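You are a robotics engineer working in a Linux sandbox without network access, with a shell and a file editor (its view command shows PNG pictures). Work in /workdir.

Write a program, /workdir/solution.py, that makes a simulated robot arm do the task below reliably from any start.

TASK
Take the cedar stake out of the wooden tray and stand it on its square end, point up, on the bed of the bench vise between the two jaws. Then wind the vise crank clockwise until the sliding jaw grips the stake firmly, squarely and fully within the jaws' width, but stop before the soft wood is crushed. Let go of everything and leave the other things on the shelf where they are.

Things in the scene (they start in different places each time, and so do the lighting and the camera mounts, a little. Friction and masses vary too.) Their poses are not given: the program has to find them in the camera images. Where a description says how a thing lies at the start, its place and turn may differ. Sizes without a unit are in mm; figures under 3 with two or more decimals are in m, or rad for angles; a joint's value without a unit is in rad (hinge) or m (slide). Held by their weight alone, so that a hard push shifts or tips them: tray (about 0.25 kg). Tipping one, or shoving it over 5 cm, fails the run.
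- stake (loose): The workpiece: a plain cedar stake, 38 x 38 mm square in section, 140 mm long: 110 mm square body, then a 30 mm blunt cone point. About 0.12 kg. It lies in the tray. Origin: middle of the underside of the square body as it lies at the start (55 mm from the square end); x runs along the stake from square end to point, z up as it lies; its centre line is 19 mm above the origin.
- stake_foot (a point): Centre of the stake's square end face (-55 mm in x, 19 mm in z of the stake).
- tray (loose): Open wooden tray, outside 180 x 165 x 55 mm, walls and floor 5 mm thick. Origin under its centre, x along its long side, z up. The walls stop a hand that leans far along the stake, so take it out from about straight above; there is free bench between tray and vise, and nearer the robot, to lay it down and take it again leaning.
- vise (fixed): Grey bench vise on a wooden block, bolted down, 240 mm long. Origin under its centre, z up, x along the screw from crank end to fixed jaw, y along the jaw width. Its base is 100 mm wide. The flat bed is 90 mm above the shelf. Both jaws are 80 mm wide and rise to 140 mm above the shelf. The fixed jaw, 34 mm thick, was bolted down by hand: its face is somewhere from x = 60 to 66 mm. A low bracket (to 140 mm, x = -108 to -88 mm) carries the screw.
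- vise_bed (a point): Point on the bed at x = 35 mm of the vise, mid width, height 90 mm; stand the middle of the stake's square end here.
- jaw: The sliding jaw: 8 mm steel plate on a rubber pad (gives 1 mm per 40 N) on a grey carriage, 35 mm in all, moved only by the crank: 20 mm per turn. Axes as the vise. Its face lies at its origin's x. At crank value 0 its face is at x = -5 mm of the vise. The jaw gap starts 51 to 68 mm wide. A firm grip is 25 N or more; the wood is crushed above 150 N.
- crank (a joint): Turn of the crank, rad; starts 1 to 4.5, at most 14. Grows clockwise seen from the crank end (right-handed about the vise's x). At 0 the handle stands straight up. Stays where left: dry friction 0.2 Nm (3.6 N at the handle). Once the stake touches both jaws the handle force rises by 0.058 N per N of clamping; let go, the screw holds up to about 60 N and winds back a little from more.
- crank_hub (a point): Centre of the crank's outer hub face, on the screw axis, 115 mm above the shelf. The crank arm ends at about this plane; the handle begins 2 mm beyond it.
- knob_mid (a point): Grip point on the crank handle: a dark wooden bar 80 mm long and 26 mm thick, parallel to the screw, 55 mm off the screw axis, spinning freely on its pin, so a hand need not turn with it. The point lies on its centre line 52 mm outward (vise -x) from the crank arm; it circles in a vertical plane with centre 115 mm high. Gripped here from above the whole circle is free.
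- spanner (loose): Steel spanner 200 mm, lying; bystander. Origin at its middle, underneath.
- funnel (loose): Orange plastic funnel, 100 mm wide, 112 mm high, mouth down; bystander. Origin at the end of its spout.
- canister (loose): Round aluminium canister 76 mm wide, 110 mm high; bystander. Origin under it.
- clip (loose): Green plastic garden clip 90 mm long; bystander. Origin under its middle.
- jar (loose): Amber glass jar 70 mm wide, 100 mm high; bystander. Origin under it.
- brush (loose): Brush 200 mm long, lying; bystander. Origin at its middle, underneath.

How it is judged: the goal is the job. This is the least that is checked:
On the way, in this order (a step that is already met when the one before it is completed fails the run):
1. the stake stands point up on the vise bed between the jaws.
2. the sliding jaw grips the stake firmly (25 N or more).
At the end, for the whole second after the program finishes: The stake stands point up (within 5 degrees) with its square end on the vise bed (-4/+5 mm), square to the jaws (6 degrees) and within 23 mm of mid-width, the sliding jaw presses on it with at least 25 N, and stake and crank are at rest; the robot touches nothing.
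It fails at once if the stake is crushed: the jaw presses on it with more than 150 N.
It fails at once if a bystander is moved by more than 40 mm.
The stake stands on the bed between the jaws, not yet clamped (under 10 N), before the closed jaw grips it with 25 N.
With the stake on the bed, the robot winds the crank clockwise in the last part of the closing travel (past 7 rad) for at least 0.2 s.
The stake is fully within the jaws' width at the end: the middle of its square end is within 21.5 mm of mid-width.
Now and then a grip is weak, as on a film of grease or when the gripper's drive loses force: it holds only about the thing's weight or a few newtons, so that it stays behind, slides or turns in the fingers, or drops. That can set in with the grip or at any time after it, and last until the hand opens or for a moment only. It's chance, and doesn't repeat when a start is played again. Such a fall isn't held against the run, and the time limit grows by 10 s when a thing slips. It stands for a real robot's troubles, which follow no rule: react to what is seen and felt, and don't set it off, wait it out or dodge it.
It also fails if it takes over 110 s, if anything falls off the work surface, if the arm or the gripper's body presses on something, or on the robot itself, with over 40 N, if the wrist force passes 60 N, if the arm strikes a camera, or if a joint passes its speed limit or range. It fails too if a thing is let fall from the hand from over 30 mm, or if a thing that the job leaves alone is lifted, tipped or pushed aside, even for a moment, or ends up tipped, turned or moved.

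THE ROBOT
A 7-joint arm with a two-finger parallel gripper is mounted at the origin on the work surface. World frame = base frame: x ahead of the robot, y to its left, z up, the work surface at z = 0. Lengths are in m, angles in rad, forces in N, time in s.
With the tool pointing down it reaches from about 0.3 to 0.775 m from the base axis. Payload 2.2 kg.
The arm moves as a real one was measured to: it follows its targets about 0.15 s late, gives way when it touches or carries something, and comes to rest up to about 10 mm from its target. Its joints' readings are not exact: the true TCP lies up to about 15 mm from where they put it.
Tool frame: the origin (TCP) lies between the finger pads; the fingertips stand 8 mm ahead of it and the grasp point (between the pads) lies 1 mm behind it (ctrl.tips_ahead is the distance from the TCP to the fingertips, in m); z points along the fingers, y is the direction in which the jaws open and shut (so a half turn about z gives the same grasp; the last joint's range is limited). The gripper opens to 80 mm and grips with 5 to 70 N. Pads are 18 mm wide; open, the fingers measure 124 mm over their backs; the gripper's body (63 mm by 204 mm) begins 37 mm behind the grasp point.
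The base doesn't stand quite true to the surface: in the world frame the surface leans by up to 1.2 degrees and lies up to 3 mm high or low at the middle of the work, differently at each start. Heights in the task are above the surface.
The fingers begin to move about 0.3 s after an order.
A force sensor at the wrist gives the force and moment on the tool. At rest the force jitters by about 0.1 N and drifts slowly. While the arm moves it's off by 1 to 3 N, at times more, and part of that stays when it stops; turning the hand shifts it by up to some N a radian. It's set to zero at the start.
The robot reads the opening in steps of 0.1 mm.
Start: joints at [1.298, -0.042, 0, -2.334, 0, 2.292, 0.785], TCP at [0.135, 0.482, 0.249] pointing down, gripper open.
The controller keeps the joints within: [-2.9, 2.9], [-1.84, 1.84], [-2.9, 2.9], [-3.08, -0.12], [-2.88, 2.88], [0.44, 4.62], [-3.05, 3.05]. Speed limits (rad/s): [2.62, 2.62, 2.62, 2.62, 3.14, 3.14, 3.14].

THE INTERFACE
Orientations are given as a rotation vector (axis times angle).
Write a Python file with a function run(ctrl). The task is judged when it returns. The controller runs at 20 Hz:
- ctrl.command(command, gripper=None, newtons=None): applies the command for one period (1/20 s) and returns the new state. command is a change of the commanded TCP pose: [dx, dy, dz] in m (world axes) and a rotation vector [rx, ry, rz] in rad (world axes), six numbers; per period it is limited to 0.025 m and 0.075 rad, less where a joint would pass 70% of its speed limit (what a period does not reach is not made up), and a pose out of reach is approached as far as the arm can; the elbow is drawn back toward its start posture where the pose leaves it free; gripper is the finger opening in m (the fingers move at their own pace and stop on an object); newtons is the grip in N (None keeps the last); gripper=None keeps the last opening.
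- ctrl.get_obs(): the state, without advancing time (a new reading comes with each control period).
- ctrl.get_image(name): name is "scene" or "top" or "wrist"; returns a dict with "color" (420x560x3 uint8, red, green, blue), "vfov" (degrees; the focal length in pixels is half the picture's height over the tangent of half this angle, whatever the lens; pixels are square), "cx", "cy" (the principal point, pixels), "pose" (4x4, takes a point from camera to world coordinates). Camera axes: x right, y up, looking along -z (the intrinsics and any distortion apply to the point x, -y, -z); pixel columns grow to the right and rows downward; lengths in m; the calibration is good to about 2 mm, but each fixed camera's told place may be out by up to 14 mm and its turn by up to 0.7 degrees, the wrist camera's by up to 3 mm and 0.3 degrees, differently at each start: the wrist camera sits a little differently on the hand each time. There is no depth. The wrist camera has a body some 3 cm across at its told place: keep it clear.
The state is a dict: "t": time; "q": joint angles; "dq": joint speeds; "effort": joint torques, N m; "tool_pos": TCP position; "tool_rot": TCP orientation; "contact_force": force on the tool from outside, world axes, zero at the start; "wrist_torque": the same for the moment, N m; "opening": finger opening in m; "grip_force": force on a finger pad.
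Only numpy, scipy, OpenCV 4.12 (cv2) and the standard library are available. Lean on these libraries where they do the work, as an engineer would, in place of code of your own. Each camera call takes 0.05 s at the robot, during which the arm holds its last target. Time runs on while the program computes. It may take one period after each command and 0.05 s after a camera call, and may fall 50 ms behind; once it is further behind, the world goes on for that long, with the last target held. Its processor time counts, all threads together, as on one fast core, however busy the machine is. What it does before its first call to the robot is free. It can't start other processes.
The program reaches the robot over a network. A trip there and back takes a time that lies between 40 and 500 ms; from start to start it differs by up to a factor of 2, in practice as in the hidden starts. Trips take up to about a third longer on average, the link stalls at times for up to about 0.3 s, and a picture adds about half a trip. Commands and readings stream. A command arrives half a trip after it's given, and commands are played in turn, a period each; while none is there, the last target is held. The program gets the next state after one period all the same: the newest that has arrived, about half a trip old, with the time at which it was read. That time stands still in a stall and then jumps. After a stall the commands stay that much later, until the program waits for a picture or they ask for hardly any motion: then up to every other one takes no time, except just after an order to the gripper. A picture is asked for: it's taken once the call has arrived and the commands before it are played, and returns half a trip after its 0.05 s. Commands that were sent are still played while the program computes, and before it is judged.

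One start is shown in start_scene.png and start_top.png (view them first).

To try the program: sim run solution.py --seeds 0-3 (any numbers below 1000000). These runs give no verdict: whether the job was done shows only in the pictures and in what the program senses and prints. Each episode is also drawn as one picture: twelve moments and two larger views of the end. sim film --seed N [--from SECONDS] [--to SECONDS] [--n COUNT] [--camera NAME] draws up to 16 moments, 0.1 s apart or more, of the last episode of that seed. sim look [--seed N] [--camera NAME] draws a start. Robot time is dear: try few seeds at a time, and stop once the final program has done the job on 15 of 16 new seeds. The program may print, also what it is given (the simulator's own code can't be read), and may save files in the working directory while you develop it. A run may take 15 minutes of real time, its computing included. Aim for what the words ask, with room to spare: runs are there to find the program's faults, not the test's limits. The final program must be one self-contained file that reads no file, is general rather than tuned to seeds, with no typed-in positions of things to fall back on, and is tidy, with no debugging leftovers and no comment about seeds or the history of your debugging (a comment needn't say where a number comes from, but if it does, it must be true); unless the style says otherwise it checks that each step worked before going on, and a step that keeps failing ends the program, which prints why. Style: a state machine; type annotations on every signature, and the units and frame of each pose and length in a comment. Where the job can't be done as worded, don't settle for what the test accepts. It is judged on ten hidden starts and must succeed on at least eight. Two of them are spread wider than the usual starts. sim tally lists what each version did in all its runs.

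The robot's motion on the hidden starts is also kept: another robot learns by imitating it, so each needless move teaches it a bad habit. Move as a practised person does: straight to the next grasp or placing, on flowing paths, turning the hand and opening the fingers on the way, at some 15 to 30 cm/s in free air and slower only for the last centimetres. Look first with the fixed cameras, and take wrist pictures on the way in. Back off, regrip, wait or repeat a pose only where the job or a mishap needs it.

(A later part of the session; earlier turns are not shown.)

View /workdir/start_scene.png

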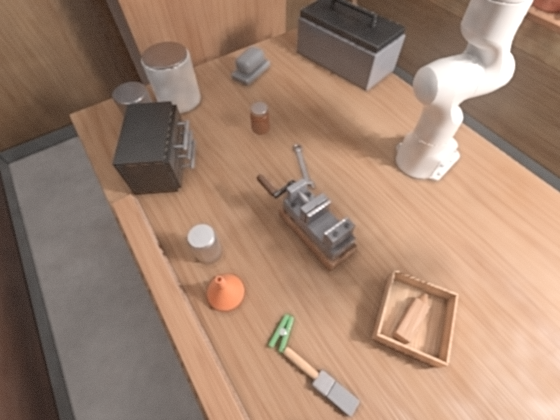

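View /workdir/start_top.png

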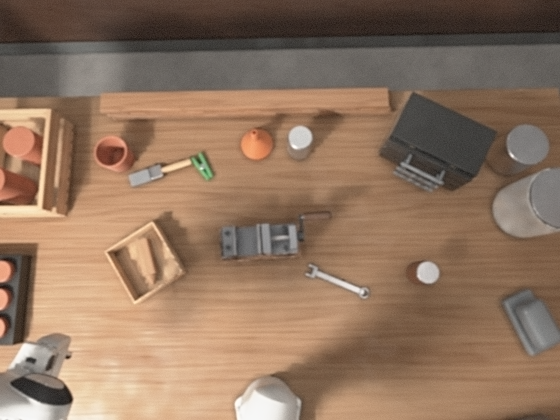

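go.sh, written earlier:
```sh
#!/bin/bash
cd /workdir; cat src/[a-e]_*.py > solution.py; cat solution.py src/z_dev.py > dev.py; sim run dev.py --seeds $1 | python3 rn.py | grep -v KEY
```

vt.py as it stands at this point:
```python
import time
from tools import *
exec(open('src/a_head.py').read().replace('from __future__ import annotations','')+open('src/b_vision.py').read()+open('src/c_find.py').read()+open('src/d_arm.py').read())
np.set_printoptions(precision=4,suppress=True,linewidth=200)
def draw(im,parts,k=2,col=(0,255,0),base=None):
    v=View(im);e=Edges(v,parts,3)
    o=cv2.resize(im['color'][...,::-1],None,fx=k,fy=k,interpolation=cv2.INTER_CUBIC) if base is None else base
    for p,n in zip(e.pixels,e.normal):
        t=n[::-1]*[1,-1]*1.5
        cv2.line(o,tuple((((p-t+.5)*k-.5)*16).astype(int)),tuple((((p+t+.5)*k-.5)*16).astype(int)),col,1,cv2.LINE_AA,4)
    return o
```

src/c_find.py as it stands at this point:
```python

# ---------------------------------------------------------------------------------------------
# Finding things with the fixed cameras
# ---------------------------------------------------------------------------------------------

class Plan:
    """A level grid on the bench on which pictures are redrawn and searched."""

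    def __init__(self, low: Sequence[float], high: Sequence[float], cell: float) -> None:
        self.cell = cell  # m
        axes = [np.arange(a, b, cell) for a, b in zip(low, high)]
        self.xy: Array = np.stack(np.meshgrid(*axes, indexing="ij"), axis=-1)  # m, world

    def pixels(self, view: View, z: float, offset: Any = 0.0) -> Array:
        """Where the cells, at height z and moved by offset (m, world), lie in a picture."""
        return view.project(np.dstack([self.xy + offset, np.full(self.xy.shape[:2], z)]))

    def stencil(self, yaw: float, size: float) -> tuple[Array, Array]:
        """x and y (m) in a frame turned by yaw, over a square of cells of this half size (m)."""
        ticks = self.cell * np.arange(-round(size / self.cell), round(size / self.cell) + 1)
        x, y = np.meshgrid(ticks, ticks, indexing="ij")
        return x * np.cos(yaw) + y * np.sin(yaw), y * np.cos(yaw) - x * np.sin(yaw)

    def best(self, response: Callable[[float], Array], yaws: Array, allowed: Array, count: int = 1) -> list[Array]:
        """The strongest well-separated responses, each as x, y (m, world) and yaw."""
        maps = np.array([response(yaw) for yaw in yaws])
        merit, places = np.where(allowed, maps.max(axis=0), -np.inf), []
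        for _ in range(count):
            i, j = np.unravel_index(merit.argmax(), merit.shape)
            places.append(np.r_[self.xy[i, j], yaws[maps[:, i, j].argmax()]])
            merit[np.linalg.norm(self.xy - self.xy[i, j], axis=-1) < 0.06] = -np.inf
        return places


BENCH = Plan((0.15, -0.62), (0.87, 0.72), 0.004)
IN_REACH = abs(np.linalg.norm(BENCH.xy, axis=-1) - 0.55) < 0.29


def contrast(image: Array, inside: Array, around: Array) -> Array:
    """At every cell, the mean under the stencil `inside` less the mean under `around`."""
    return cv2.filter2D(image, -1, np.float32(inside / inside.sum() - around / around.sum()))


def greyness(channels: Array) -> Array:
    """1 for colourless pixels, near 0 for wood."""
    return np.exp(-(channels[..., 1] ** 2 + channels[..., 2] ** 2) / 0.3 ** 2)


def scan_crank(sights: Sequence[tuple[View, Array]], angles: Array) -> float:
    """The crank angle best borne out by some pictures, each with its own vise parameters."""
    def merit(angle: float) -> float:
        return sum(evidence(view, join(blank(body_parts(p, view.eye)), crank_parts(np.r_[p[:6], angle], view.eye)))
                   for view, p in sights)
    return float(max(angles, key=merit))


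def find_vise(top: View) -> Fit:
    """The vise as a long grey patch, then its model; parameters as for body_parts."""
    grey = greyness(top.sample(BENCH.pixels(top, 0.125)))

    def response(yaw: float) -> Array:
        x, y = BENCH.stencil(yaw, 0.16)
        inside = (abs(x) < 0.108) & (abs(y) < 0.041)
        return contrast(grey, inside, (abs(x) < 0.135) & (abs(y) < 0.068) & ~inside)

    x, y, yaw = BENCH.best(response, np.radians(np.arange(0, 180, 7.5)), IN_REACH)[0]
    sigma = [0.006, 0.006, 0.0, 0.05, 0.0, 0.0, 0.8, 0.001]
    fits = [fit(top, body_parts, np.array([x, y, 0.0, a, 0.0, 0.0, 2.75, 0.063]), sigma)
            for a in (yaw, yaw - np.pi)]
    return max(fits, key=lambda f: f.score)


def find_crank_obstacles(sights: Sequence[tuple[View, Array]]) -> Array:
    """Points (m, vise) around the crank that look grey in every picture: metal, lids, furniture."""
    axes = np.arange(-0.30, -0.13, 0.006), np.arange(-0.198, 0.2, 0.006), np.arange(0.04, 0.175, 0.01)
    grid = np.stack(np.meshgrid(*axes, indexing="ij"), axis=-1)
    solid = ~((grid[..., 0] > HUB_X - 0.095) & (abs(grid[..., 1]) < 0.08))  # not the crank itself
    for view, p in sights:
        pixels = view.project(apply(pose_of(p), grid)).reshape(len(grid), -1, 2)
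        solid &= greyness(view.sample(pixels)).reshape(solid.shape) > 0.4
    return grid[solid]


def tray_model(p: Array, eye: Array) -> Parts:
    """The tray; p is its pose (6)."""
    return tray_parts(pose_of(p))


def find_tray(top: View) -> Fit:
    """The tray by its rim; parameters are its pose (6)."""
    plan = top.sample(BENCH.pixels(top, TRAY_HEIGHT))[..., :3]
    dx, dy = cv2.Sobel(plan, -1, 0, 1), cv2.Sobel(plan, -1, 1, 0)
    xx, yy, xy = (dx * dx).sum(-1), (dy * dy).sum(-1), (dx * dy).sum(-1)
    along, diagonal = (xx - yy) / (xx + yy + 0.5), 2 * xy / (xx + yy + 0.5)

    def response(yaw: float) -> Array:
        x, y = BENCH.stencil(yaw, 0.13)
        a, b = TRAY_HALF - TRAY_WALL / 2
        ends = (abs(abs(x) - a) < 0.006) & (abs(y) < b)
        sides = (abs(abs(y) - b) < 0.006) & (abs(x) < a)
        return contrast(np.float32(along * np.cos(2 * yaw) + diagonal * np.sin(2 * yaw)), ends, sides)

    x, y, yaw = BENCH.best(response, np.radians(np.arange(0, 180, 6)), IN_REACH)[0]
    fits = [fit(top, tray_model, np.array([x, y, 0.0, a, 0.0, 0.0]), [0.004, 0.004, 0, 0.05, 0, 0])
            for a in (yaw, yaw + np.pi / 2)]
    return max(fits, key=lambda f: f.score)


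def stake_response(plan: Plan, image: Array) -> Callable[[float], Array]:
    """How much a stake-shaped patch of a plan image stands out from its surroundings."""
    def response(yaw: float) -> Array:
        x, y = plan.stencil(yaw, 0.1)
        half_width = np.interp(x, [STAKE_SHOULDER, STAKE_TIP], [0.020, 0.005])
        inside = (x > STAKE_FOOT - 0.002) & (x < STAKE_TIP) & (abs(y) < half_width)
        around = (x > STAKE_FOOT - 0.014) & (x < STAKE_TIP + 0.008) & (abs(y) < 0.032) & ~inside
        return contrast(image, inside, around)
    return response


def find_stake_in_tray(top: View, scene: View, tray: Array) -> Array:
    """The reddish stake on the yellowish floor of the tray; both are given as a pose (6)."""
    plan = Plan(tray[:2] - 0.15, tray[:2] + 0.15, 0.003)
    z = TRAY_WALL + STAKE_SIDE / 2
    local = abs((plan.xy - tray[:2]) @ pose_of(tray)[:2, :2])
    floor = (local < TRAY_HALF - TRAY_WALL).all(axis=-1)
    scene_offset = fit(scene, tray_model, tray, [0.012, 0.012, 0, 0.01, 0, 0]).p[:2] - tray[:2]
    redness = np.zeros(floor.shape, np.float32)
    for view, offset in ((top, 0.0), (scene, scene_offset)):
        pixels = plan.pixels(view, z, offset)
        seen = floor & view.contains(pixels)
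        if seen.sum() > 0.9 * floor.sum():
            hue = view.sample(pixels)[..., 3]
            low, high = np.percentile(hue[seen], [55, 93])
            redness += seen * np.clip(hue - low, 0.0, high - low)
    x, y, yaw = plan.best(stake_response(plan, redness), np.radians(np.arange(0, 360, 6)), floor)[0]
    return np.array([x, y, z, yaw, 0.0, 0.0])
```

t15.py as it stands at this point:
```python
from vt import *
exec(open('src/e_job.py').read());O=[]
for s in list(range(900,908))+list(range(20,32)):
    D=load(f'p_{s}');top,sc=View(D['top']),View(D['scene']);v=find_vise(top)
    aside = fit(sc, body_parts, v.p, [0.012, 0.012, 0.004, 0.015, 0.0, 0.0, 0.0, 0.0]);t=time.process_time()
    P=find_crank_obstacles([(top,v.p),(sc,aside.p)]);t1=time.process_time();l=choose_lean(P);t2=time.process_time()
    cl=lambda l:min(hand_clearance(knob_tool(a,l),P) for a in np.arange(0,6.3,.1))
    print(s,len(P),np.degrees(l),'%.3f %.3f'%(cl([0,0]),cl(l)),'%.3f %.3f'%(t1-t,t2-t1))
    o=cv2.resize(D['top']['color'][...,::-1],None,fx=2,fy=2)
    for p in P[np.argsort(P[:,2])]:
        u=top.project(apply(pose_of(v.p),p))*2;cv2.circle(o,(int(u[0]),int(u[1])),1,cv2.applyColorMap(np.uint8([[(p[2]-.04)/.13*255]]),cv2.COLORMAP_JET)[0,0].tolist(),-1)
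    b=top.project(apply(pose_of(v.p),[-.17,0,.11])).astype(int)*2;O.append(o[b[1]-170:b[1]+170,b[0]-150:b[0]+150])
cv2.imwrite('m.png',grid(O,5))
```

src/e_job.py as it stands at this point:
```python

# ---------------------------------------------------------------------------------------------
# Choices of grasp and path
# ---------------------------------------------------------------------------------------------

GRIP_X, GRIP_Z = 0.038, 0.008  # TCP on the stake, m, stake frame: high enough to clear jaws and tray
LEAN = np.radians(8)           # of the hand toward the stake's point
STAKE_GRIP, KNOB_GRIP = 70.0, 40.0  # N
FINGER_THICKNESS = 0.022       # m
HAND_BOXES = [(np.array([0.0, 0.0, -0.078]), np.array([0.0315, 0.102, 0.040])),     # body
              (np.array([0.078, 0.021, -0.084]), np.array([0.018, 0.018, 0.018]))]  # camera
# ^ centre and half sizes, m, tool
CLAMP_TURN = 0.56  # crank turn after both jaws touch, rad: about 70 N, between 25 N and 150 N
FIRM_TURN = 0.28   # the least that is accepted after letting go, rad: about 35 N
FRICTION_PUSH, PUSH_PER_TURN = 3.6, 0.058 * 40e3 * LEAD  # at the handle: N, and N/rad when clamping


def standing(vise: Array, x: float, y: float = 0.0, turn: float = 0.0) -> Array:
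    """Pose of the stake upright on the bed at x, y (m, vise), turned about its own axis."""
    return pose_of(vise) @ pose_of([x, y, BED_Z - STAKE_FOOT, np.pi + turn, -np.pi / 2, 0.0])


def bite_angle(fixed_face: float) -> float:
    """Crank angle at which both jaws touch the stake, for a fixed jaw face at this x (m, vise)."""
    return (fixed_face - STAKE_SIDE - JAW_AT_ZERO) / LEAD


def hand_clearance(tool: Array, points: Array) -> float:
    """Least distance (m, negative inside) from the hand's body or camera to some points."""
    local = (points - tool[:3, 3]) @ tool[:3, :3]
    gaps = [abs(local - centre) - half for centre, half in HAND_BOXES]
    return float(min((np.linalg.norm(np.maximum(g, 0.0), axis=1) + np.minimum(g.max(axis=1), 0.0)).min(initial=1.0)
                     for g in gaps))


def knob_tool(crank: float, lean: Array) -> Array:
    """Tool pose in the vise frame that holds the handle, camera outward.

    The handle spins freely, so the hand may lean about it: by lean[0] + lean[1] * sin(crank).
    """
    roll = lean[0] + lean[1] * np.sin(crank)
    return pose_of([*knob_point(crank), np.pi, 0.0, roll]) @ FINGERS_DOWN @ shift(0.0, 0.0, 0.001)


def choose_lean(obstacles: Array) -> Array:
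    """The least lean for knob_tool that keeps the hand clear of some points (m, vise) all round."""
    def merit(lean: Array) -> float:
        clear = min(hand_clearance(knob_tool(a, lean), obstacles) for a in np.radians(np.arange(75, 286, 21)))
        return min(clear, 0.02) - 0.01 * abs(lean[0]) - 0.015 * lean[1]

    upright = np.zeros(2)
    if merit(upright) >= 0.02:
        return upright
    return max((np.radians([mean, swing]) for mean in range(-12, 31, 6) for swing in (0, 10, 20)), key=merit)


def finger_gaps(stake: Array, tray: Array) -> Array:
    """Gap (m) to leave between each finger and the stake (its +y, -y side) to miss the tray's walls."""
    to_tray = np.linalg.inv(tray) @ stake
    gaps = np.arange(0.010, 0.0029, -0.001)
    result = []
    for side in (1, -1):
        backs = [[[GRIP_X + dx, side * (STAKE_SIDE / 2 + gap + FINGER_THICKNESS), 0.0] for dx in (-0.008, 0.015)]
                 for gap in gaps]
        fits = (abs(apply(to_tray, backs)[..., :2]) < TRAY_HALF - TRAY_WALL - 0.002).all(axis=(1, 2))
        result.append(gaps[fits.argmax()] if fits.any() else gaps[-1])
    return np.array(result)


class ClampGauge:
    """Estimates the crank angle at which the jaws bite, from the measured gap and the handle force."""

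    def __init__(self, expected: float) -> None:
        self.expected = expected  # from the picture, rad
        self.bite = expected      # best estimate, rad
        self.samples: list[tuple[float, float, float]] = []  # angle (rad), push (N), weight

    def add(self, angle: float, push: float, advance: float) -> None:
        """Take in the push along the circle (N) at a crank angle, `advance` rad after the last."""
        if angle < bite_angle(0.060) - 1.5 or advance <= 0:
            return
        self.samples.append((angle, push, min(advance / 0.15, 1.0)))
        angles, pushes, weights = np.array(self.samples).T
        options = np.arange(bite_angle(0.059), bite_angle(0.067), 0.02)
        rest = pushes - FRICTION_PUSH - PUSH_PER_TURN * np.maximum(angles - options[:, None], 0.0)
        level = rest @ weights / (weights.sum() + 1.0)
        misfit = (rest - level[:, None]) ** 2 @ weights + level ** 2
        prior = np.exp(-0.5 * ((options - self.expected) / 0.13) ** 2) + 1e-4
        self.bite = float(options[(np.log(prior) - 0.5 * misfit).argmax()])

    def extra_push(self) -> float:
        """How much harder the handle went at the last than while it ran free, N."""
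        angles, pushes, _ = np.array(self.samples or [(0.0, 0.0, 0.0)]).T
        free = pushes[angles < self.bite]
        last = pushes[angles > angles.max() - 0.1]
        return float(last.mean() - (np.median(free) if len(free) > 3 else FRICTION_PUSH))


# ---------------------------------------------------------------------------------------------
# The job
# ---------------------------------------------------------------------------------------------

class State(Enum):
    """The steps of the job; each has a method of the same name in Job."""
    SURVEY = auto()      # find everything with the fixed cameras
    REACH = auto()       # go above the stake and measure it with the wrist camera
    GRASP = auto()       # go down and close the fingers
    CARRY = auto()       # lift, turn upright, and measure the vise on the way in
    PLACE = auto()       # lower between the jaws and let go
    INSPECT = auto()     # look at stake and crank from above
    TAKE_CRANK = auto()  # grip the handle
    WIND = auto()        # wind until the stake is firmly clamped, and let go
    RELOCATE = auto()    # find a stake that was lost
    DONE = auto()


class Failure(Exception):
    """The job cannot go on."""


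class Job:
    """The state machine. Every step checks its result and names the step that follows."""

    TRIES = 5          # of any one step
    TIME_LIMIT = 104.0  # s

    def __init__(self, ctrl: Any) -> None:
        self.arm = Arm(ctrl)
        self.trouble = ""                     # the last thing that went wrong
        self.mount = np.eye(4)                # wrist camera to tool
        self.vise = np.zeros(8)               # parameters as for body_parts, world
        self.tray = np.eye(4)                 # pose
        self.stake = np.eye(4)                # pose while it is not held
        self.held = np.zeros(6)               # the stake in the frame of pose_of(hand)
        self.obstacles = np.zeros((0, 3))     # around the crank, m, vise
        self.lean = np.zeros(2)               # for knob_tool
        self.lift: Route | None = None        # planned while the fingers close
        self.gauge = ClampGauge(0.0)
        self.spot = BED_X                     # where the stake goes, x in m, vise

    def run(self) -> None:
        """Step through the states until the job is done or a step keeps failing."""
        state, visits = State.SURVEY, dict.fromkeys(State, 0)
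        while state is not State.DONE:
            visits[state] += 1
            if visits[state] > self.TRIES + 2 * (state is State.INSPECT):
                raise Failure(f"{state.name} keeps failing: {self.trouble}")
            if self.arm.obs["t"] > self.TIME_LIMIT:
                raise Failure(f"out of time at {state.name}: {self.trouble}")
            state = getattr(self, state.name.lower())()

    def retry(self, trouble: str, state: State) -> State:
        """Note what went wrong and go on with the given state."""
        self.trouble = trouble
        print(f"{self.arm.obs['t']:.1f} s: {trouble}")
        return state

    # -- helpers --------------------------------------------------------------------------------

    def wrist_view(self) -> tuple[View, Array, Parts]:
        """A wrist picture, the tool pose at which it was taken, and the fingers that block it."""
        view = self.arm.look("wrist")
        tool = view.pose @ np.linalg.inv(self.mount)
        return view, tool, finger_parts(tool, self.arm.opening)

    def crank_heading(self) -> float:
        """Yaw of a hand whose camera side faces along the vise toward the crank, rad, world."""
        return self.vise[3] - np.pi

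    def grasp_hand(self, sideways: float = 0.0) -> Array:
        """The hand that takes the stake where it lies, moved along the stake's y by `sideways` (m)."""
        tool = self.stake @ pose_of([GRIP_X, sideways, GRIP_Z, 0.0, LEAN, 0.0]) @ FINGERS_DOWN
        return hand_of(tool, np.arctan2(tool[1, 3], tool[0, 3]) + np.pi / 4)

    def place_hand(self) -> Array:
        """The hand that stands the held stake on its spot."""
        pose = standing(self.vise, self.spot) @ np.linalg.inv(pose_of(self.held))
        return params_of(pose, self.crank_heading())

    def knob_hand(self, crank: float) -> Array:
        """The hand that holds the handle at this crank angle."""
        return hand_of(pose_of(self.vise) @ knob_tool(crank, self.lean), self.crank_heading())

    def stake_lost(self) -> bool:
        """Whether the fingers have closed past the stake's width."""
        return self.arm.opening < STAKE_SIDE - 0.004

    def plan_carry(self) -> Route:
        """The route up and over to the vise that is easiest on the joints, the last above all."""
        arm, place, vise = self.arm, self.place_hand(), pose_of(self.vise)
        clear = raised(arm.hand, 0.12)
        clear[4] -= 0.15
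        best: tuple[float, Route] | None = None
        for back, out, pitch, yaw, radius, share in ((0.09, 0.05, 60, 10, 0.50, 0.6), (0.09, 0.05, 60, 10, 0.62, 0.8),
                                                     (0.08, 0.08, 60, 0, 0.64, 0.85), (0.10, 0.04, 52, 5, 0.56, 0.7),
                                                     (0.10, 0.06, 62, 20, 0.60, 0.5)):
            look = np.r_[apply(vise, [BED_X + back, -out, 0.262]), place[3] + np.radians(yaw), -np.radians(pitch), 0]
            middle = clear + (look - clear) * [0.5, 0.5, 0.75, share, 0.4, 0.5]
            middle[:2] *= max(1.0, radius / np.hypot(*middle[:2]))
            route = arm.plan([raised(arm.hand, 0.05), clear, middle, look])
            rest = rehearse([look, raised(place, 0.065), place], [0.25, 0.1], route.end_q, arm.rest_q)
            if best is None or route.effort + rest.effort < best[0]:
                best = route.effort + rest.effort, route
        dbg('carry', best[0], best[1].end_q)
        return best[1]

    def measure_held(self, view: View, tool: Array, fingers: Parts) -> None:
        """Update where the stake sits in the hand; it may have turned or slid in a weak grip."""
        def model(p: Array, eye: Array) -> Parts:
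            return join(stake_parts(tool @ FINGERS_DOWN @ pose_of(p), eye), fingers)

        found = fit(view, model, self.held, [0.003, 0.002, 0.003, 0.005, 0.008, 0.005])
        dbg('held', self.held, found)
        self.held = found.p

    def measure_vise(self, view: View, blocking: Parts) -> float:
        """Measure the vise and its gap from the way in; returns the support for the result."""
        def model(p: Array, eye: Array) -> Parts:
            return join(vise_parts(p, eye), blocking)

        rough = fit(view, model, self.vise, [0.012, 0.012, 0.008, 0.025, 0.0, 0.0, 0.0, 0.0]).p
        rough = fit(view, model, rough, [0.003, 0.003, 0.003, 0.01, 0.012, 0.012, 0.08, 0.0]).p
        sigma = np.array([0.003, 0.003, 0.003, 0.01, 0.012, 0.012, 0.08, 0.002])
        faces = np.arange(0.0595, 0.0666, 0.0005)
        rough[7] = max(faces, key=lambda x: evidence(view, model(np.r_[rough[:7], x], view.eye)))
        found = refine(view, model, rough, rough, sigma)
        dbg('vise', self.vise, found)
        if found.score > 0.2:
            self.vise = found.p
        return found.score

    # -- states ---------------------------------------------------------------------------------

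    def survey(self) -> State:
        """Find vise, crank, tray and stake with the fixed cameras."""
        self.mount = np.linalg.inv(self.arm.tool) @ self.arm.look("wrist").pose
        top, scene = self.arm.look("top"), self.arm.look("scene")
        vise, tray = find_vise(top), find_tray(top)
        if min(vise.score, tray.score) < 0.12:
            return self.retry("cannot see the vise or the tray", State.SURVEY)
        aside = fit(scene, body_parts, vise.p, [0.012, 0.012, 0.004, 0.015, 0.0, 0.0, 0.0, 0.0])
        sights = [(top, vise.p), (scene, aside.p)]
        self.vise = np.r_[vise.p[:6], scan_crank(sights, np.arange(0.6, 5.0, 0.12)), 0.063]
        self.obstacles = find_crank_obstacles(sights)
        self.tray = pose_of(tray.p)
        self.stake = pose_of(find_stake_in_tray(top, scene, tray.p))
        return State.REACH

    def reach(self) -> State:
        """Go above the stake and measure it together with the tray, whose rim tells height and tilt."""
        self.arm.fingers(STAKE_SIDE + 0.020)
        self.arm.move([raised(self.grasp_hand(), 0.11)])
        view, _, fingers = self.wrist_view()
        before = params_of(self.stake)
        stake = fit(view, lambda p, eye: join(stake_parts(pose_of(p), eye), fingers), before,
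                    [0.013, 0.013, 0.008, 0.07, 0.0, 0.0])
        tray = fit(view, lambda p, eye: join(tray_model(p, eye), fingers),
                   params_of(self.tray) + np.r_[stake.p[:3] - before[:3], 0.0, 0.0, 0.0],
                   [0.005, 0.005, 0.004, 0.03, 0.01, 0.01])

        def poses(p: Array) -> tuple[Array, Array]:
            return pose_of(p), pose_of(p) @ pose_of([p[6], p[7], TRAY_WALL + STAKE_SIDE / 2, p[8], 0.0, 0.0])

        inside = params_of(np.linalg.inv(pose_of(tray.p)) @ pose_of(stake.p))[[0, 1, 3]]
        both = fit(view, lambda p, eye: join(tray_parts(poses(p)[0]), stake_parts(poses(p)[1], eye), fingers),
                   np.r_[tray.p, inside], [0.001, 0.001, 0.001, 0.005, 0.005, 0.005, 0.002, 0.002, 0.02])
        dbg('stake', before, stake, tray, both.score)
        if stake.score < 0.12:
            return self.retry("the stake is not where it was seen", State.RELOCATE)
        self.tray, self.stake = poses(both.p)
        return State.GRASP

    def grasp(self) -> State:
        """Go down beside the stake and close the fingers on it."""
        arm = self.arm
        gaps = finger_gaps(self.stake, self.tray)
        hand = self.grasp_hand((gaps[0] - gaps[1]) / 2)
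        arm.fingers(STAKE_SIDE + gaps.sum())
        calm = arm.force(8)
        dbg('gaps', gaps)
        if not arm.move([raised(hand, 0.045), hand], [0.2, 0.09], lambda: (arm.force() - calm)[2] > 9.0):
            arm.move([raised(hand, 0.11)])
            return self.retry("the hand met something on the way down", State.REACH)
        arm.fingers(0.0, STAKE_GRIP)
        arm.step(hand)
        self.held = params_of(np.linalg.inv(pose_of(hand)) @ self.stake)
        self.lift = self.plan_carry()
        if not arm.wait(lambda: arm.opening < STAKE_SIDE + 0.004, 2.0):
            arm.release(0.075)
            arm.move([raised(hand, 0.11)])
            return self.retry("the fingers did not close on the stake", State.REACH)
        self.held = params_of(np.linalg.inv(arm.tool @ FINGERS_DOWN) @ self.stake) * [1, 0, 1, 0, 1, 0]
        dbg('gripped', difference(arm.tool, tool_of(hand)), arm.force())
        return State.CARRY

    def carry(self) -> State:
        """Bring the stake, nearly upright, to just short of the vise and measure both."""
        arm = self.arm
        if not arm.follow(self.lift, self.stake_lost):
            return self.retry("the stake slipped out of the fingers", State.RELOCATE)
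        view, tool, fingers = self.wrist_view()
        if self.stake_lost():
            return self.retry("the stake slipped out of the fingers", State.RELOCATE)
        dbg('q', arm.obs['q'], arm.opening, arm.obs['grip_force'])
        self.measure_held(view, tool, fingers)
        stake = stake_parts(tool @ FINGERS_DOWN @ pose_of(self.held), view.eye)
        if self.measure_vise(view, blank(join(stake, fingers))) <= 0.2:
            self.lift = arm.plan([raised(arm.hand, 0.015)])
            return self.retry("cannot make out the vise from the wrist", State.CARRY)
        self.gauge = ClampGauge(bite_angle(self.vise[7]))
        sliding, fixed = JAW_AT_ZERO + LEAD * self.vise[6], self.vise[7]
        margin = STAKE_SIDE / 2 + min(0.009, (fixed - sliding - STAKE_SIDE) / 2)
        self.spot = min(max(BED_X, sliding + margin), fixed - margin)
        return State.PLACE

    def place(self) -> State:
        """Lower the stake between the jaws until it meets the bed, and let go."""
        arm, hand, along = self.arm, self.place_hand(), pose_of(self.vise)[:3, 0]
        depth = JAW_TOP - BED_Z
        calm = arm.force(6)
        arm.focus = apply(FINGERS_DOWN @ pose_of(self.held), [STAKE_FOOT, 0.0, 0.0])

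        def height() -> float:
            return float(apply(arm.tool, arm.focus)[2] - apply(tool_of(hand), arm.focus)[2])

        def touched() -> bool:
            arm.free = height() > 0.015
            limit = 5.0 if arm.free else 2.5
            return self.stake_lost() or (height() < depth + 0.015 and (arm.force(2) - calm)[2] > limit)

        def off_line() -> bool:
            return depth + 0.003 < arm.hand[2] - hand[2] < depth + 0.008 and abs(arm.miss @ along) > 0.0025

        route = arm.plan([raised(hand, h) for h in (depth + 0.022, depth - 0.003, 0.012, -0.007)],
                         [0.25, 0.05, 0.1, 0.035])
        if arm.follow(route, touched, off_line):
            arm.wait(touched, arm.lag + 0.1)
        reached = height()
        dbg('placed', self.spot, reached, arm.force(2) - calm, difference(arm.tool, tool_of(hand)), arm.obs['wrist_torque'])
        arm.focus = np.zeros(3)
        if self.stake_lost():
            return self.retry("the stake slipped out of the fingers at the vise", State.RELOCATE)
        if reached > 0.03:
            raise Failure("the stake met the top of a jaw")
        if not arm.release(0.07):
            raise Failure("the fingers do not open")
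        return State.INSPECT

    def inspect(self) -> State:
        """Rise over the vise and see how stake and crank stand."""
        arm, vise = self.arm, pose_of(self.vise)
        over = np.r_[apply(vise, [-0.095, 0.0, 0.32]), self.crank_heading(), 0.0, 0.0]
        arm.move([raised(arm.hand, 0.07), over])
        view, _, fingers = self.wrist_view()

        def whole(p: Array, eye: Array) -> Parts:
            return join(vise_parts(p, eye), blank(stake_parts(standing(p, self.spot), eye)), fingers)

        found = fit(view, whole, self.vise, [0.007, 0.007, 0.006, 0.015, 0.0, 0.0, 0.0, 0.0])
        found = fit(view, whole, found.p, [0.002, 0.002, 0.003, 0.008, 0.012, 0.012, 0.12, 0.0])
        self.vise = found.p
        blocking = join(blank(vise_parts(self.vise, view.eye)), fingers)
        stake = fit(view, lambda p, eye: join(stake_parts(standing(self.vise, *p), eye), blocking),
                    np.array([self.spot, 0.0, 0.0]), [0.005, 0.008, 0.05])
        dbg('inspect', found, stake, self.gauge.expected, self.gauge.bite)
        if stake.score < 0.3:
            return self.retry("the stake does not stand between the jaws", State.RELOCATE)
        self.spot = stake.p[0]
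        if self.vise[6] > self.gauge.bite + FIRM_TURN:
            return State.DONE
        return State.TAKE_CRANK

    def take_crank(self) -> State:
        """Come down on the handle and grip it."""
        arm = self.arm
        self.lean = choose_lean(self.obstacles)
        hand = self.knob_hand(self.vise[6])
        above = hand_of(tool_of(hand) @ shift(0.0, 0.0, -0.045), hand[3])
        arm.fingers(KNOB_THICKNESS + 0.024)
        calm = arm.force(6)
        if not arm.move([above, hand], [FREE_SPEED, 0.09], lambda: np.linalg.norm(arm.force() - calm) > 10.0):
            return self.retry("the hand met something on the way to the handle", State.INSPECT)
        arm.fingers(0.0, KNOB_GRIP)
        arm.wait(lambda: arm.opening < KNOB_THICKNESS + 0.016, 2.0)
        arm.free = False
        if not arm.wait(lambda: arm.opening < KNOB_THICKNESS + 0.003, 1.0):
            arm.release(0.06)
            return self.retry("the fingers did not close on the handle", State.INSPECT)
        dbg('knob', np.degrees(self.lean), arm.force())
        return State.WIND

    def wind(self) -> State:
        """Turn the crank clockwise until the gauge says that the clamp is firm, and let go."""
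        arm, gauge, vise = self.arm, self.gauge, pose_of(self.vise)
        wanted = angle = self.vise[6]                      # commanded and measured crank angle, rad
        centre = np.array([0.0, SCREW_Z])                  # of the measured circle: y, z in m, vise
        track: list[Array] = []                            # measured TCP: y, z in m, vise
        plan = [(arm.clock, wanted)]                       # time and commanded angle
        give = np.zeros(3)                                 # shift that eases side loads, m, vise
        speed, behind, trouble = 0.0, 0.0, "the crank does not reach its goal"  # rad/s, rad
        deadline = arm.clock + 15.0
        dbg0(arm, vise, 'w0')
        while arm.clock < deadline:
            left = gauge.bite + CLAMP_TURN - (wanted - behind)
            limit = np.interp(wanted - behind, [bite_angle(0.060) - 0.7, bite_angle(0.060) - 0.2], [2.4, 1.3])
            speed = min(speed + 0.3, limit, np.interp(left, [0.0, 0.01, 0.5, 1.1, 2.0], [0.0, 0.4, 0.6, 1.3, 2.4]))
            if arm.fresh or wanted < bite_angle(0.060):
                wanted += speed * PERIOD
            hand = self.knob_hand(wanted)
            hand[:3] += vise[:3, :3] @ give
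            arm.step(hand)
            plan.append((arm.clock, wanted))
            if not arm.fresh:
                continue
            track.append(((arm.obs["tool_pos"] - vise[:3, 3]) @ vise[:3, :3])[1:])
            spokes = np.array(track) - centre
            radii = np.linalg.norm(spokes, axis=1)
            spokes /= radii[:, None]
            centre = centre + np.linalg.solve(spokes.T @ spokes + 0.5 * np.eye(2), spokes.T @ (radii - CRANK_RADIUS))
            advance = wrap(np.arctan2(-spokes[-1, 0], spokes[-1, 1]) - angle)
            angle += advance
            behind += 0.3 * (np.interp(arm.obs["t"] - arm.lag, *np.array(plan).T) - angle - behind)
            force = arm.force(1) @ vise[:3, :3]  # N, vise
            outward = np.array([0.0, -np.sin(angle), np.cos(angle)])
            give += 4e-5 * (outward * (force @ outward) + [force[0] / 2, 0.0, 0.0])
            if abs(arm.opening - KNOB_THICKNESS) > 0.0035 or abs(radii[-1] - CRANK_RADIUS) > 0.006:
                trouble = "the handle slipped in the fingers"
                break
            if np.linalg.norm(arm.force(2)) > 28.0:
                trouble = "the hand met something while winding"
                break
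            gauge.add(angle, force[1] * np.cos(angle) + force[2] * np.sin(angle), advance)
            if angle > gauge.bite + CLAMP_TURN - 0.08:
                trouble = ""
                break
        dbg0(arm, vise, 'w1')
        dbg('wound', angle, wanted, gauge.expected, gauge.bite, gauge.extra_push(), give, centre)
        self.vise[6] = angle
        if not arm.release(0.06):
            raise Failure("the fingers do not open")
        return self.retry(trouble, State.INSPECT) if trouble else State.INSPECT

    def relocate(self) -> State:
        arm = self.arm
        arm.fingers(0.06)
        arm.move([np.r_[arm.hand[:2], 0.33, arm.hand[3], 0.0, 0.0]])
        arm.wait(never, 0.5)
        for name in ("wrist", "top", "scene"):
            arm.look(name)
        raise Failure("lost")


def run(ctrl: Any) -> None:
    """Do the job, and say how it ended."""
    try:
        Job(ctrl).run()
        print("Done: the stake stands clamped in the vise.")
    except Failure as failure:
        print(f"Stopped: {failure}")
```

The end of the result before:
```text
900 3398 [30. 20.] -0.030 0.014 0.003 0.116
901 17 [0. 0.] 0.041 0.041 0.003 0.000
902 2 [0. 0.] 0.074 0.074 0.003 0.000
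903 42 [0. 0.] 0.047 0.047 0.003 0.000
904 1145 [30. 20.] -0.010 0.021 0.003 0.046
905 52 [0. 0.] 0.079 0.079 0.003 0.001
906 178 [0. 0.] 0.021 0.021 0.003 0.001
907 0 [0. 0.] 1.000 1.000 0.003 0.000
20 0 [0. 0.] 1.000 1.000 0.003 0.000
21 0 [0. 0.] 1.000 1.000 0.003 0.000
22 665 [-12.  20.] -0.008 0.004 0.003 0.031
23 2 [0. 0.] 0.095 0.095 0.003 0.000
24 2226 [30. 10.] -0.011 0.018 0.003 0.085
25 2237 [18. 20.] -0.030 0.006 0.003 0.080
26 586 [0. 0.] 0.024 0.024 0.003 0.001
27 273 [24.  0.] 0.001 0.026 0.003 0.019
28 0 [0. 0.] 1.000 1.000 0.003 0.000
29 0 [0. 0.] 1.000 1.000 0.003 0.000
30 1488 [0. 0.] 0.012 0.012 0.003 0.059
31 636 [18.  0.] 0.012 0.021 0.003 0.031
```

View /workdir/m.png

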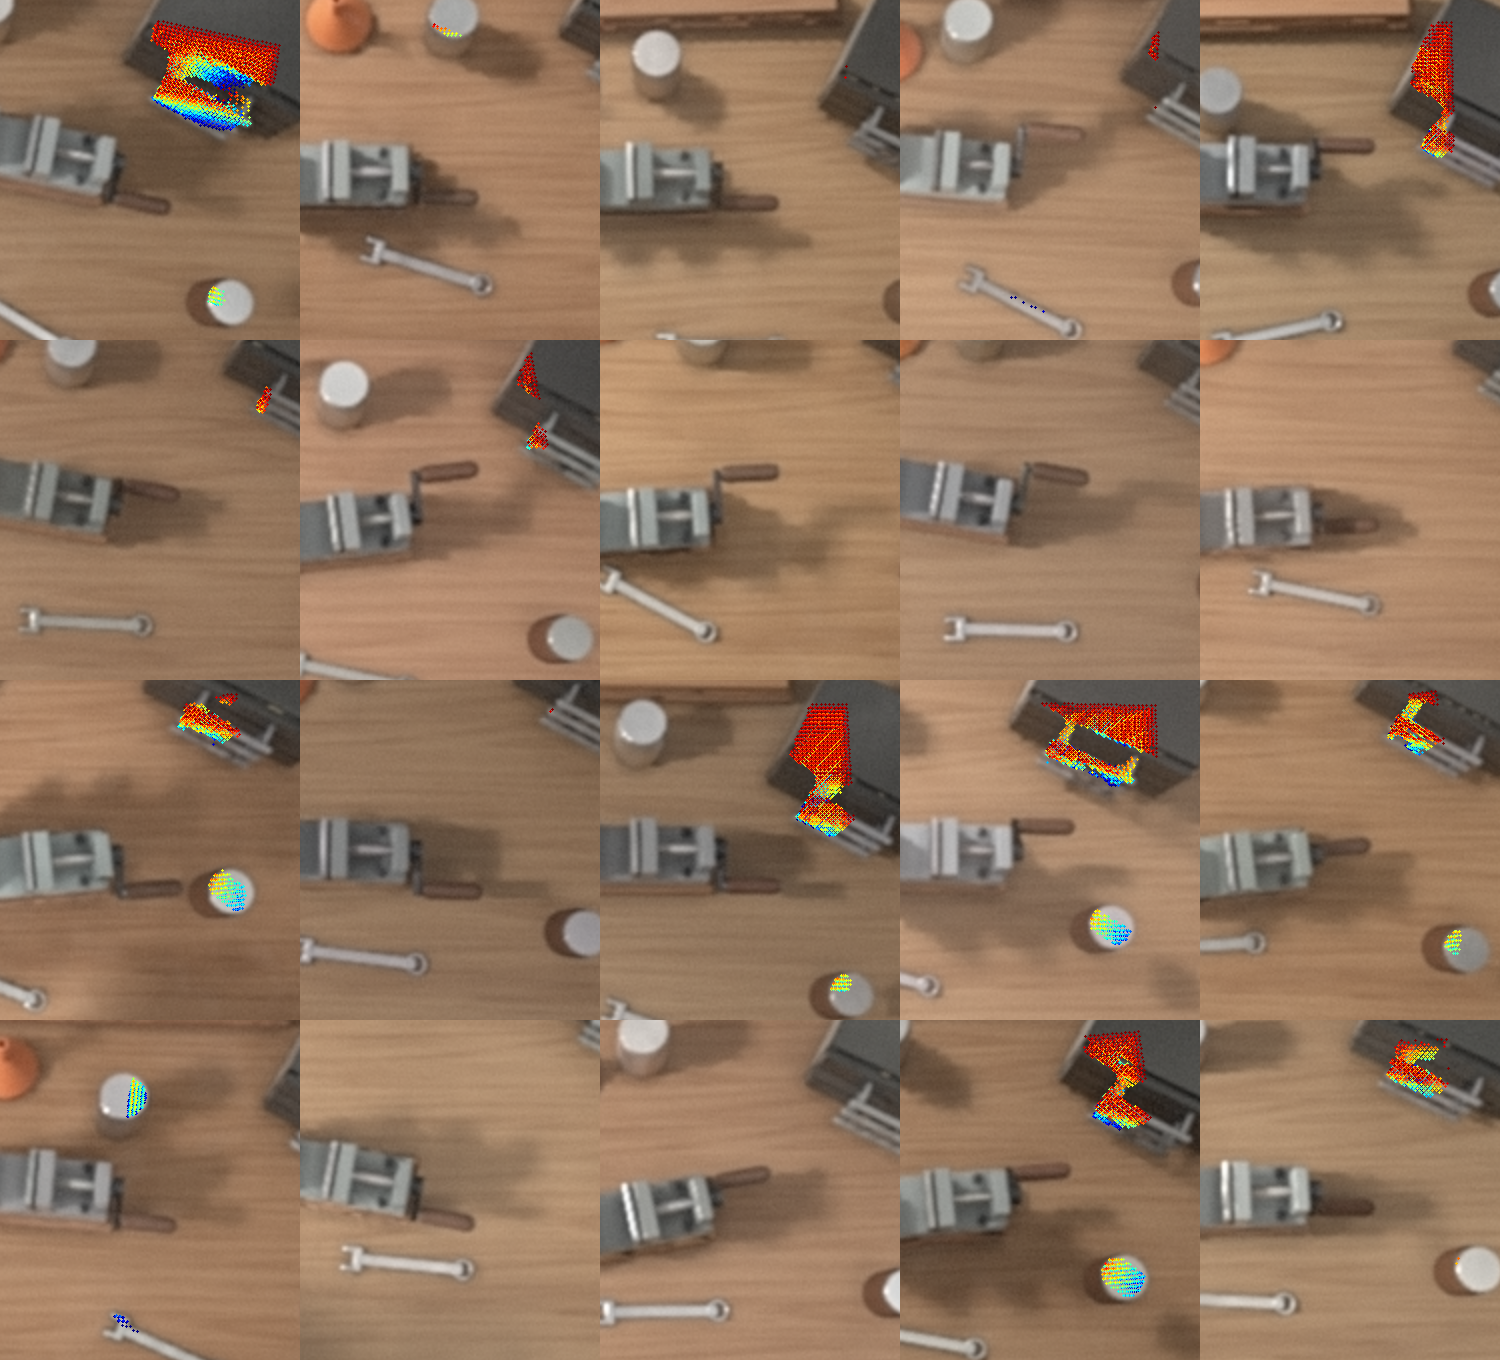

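```bash
cd /workdir; python3 - <<'E'
s=open('src/c_find.py').read()
s=s.replace("np.arange(0.04, 0.175, 0.01)","np.arange(0.04, 0.165, 0.01)").replace('''    return grid[solid]
''','''    tops = np.where(solid, grid[..., 2], 0.0).max(axis=-1) - 0.012  # two views overrate heights
    return np.dstack([grid[:, :, 0, :2], tops])[solid.any(axis=-1)]
''').replace('"""Points (m, vise) around the crank that look grey in every picture: metal, lids, furniture."""','"""Tops (m, vise) of what stands near the crank and is grey in every picture: lids, furniture."""')
open('src/c_find.py','w').write(s)
s=open('src/e_job.py').read()
s=s.replace("np.array([0.018, 0.018, 0.018])","np.array([0.016, 0.016, 0.016])").replace("min(clear, 0.02) - 0.01 * abs(lean[0]) - 0.015 * lean[1]","min(clear, 0.012) - 0.015 * (abs(lean[0]) + lean[1])").replace("merit(upright) >= 0.02","merit(upright) >= 0.012").replace("range(-12, 31, 6) for swing in (0, 10, 20)","range(-12, 25, 6) for swing in (0, 8, 16)")
open('src/e_job.py','w').write(s)
E
python3 t15.py | grep -v '\[0. 0.\] [01].[0-9][2-9]\|1.000'; ./go.sh 22-25
```

```text
900 455 [24. 16.] -0.030 0.004 0.003 0.022
904 193 [24.  8.] -0.007 0.012 0.003 0.014
22 160 [-12.   0.] -0.000 0.009 0.003 0.013
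24 330 [24.  0.] -0.002 0.012 0.003 0.018
25 414 [24.  0.] -0.024 0.005 0.003 0.021
27 50 [12.  0.] 0.003 0.017 0.003 0.010
30 282 [0. 0.] 0.012 0.012 0.003 0.001
31 125 [0. 0.] 0.012 0.012 0.003 0.001
seed 22: ran (25.21 s, 0.72 s of it while the program computed)
  peaks (forces smoothed over 0.04 s; joint_speed as a share of its limit): {'wrist_N': 12.72, 'joint_speed': 0.54}
  printed:
    3.6 stake [ 0.5407  0.3725  0.024  -0.6283  0.      0.    ] [ 0.5551  0.3704  0.0252 -0.5627  0.      0.    ] s=0.41 [ 0.5531  0.3582  0.0002  0.2915 -0.0134  0.0055] s=0.28 0.308
    3.6 gaps [0.01 0.01]
    5.0 carry 5.1299 [ 1.1777  0.2121 -0.997  -2.2539 -0.9787  1.9861  3.05  ]
    5.8 gripped [0.0019 0.0012 0.001  0.0011 0.0047 0.0085] [0.0072 0.3171 0.1682]
    9.1 q [ 1.296   0.2334 -1.1074 -2.2642 -0.9135  1.9929  3.0242] 0.0376 69.8486
    9.1 held [-0.0373 -0.     -0.0145 -0.     -0.1443  0.    ] [-0.0373 -0.0014 -0.0108 -0.0005 -0.146  -0.0007] s=0.36
    9.1 vise [ 0.4462 -0.1687  0.      1.6613  0.      0.      4.44    0.063 ] [ 0.4606 -0.1704  0.0038  1.6661  0.0171 -0.0073  4.2779  0.0627] s=0.36
    11.9 placed 0.0357 -0.0009 [1.0815 0.7653 2.558 ] [-0.0027 -0.0003 -0.0009 -0.004  -0.0022  0.0003] [0.9705 0.066  0.0585]
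    14.6 inspect [ 0.4508 -0.1747 -0.0011  1.6609  0.0169  0.005   4.2703  0.0627] s=0.34 [ 0.0203 -0.0004 -0.0157] s=0.47 9.3353 9.3353
    17.2 knob [-12.   0.] [-0.0214  0.2335  0.1341]
    21.5 wound 9.8255 10.1489 9.3353 9.3281 4.1953 [-0.0013  0.0012  0.0021] [-0.0026  0.1129]
    23.8 inspect [ 0.4542 -0.1752 -0.0015  1.6588  0.0163  0.003   9.8941  0.0627] s=0.35 [ 0.0336 -0.0006 -0.0706] s=0.55 9.3353 9.3281
    Done: the stake stands clamped in the vise.
seed 23: ran (12.71 s, 0.59 s of it while the program computed)
  peaks (forces smoothed over 0.04 s; joint_speed as a share of its limit): {'wrist_N': 31.18, 'joint_speed': 0.45}
  printed:
    3.9 stake [0.5574 0.2307 0.024  0.2094 0.     0.    ] [0.5653 0.2407 0.0318 0.1719 0.     0.    ] s=0.40 [ 0.5779  0.2673  0.0061  0.1849 -0.0008 -0.0064] s=0.27 0.3144
    3.9 gaps [0.01 0.01]
    5.3 carry 4.5769 [ 1.0869  0.4124 -0.7937 -2.0013 -0.7182  1.8256  3.0133]
    6.0 gripped [ 0.0023 -0.0002 -0.0004  0.0002  0.0032 -0.0018] [-0.3994 -0.3437  0.3318]
    9.2 q [ 1.0594  0.4102 -0.7711 -1.9852 -0.6824  1.8079  3.0197] 0.0376 69.9999
    9.2 held [-0.0387  0.     -0.0133  0.     -0.1427 -0.    ] [-0.0364 -0.0016 -0.0071 -0.0007 -0.1463 -0.0006] s=0.25
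    9.2 vise [ 0.4623 -0.0773  0.      1.5573  0.      0.      4.44    0.063 ] [ 0.4712 -0.0746  0.0087  1.5691  0.0251 -0.0276  4.4705  0.0619] s=0.34
    11.2 placed 0.0356 0.0473 [-0.5882  2.7422  7.1893] [-0.0005  0.0018  0.0472 -0.0133 -0.0119  0.0035] [-1.3228 -0.0161  0.1621]
    Stopped: the stake met the top of a jaw
seed 24: ran (12.46 s, 0.53 s of it while the program computed)
  peaks (forces smoothed over 0.04 s; joint_speed as a share of its limit): {'wrist_N': 25.78, 'joint_speed': 0.48}
  printed:
    4.0 stake [0.4792 0.2883 0.024  0.2094 0.     0.    ] [0.5007 0.2727 0.0331 0.2351 0.     0.    ] s=0.46 [0.518  0.2738 0.0104 0.0006 0.0135 0.0009] s=0.27 0.3171
    4.0 gaps [0.01 0.01]
    5.3 carry 4.0378 [ 0.9234  0.5478 -0.7726 -1.8508 -0.7817  2.0532  2.8484]
    6.0 gripped [ 0.0018  0.002   0.0012  0.0058  0.0071 -0.0007] [-0.0832  0.187   0.0977]
    9.0 q [ 0.7694  0.482  -0.5861 -1.8479 -0.8489  2.0063  2.8939] 0.0376 69.6996
    9.0 held [-0.0385 -0.     -0.0149 -0.     -0.1452 -0.    ] [-0.0387  0.0005 -0.0104  0.0021 -0.1491  0.0029] s=0.27
    9.0 vise [ 0.5852 -0.1179  0.      1.5747  0.      0.      4.32    0.063 ] [ 0.6102 -0.1441  0.0119  1.5851  0.0006 -0.0248  4.2783  0.0597] s=0.41
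    10.9 placed 0.0341 0.0487 [-0.3155  1.2881  5.0229] [-0.0004 -0.0005  0.0486 -0.027  -0.0001 -0.0096] [-0.4427  0.0479 -0.5095]
    Stopped: the stake met the top of a jaw
seed 25: ran (26.68 s, 0.7 s of it while the program computed)
  peaks (forces smoothed over 0.04 s; joint_speed as a share of its limit): {'wrist_N': 12.82, 'joint_speed': 0.55}
  printed:
    3.8 stake [ 0.5084  0.2579  0.024  -0.1047  0.      0.    ] [ 0.5347  0.2705  0.0288 -0.1585  0.      0.    ] s=0.22 [0.5505 0.2705 0.0017 2.9206 0.0003 0.0045] s=0.28 0.2522
    3.8 gaps [0.01 0.01]
    5.2 carry 4.0948 [ 0.835   0.2686 -0.7685 -2.1765 -1.2019  2.1879  3.0037]
    5.9 gripped [ 0.0029  0.0021 -0.0013  0.0066  0.0053 -0.0055] [-0.4026 -0.0438  0.2772]
    8.7 q [ 0.66    0.2037 -0.5791 -2.1997 -1.2241  2.1602  3.0126] 0.0377 69.1714
    8.7 held [-0.0391 -0.     -0.0126  0.     -0.1459 -0.    ] [-0.0404  0.0016 -0.009   0.0007 -0.1472 -0.0009] s=0.18
    8.7 vise [ 0.5146 -0.2105  0.      1.5246  0.      0.      2.16    0.063 ] [ 0.5331 -0.2116  0.0101  1.5306  0.0128  0.0073  2.2439  0.064 ] s=0.39
    11.9 placed 0.035 -0.0039 [-0.8125  0.936   0.888 ] [-0.001   0.0011 -0.004  -0.0213 -0.0016 -0.0011] [ 1.4933 -0.1276 -0.0812]
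    14.7 inspect [ 0.5251 -0.2203  0.0066  1.5188  0.0179  0.0079  2.2285  0.064 ] s=0.37 [ 0.034   0.0026 -0.0413] s=0.56 9.7476 9.7476
    17.4 knob [24.  0.] [-1.4299  0.6493 -0.6877]
    22.8 wound 10.2947 10.6196 9.7476 9.8081 2.9575 [0.0016 0.0039 0.0009] [-0.0012  0.1129]
    25.2 inspect [ 0.5256 -0.2233  0.0067  1.519   0.026   0.0064 10.3649  0.064 ] s=0.34 [ 0.0457  0.0029 -0.0157] s=0.58 9.7476 9.8081
    Done: the stake stands clamped in the vise.
seed 22 drawn, picture: /workdir/pics/film_45_22.png
seed 23 drawn, picture: /workdir/pics/film_45_23.png
seed 24 drawn, picture: /workdir/pics/film_45_24.png
seed 25 drawn, picture: /workdir/pics/film_45_25.png
4 run
```

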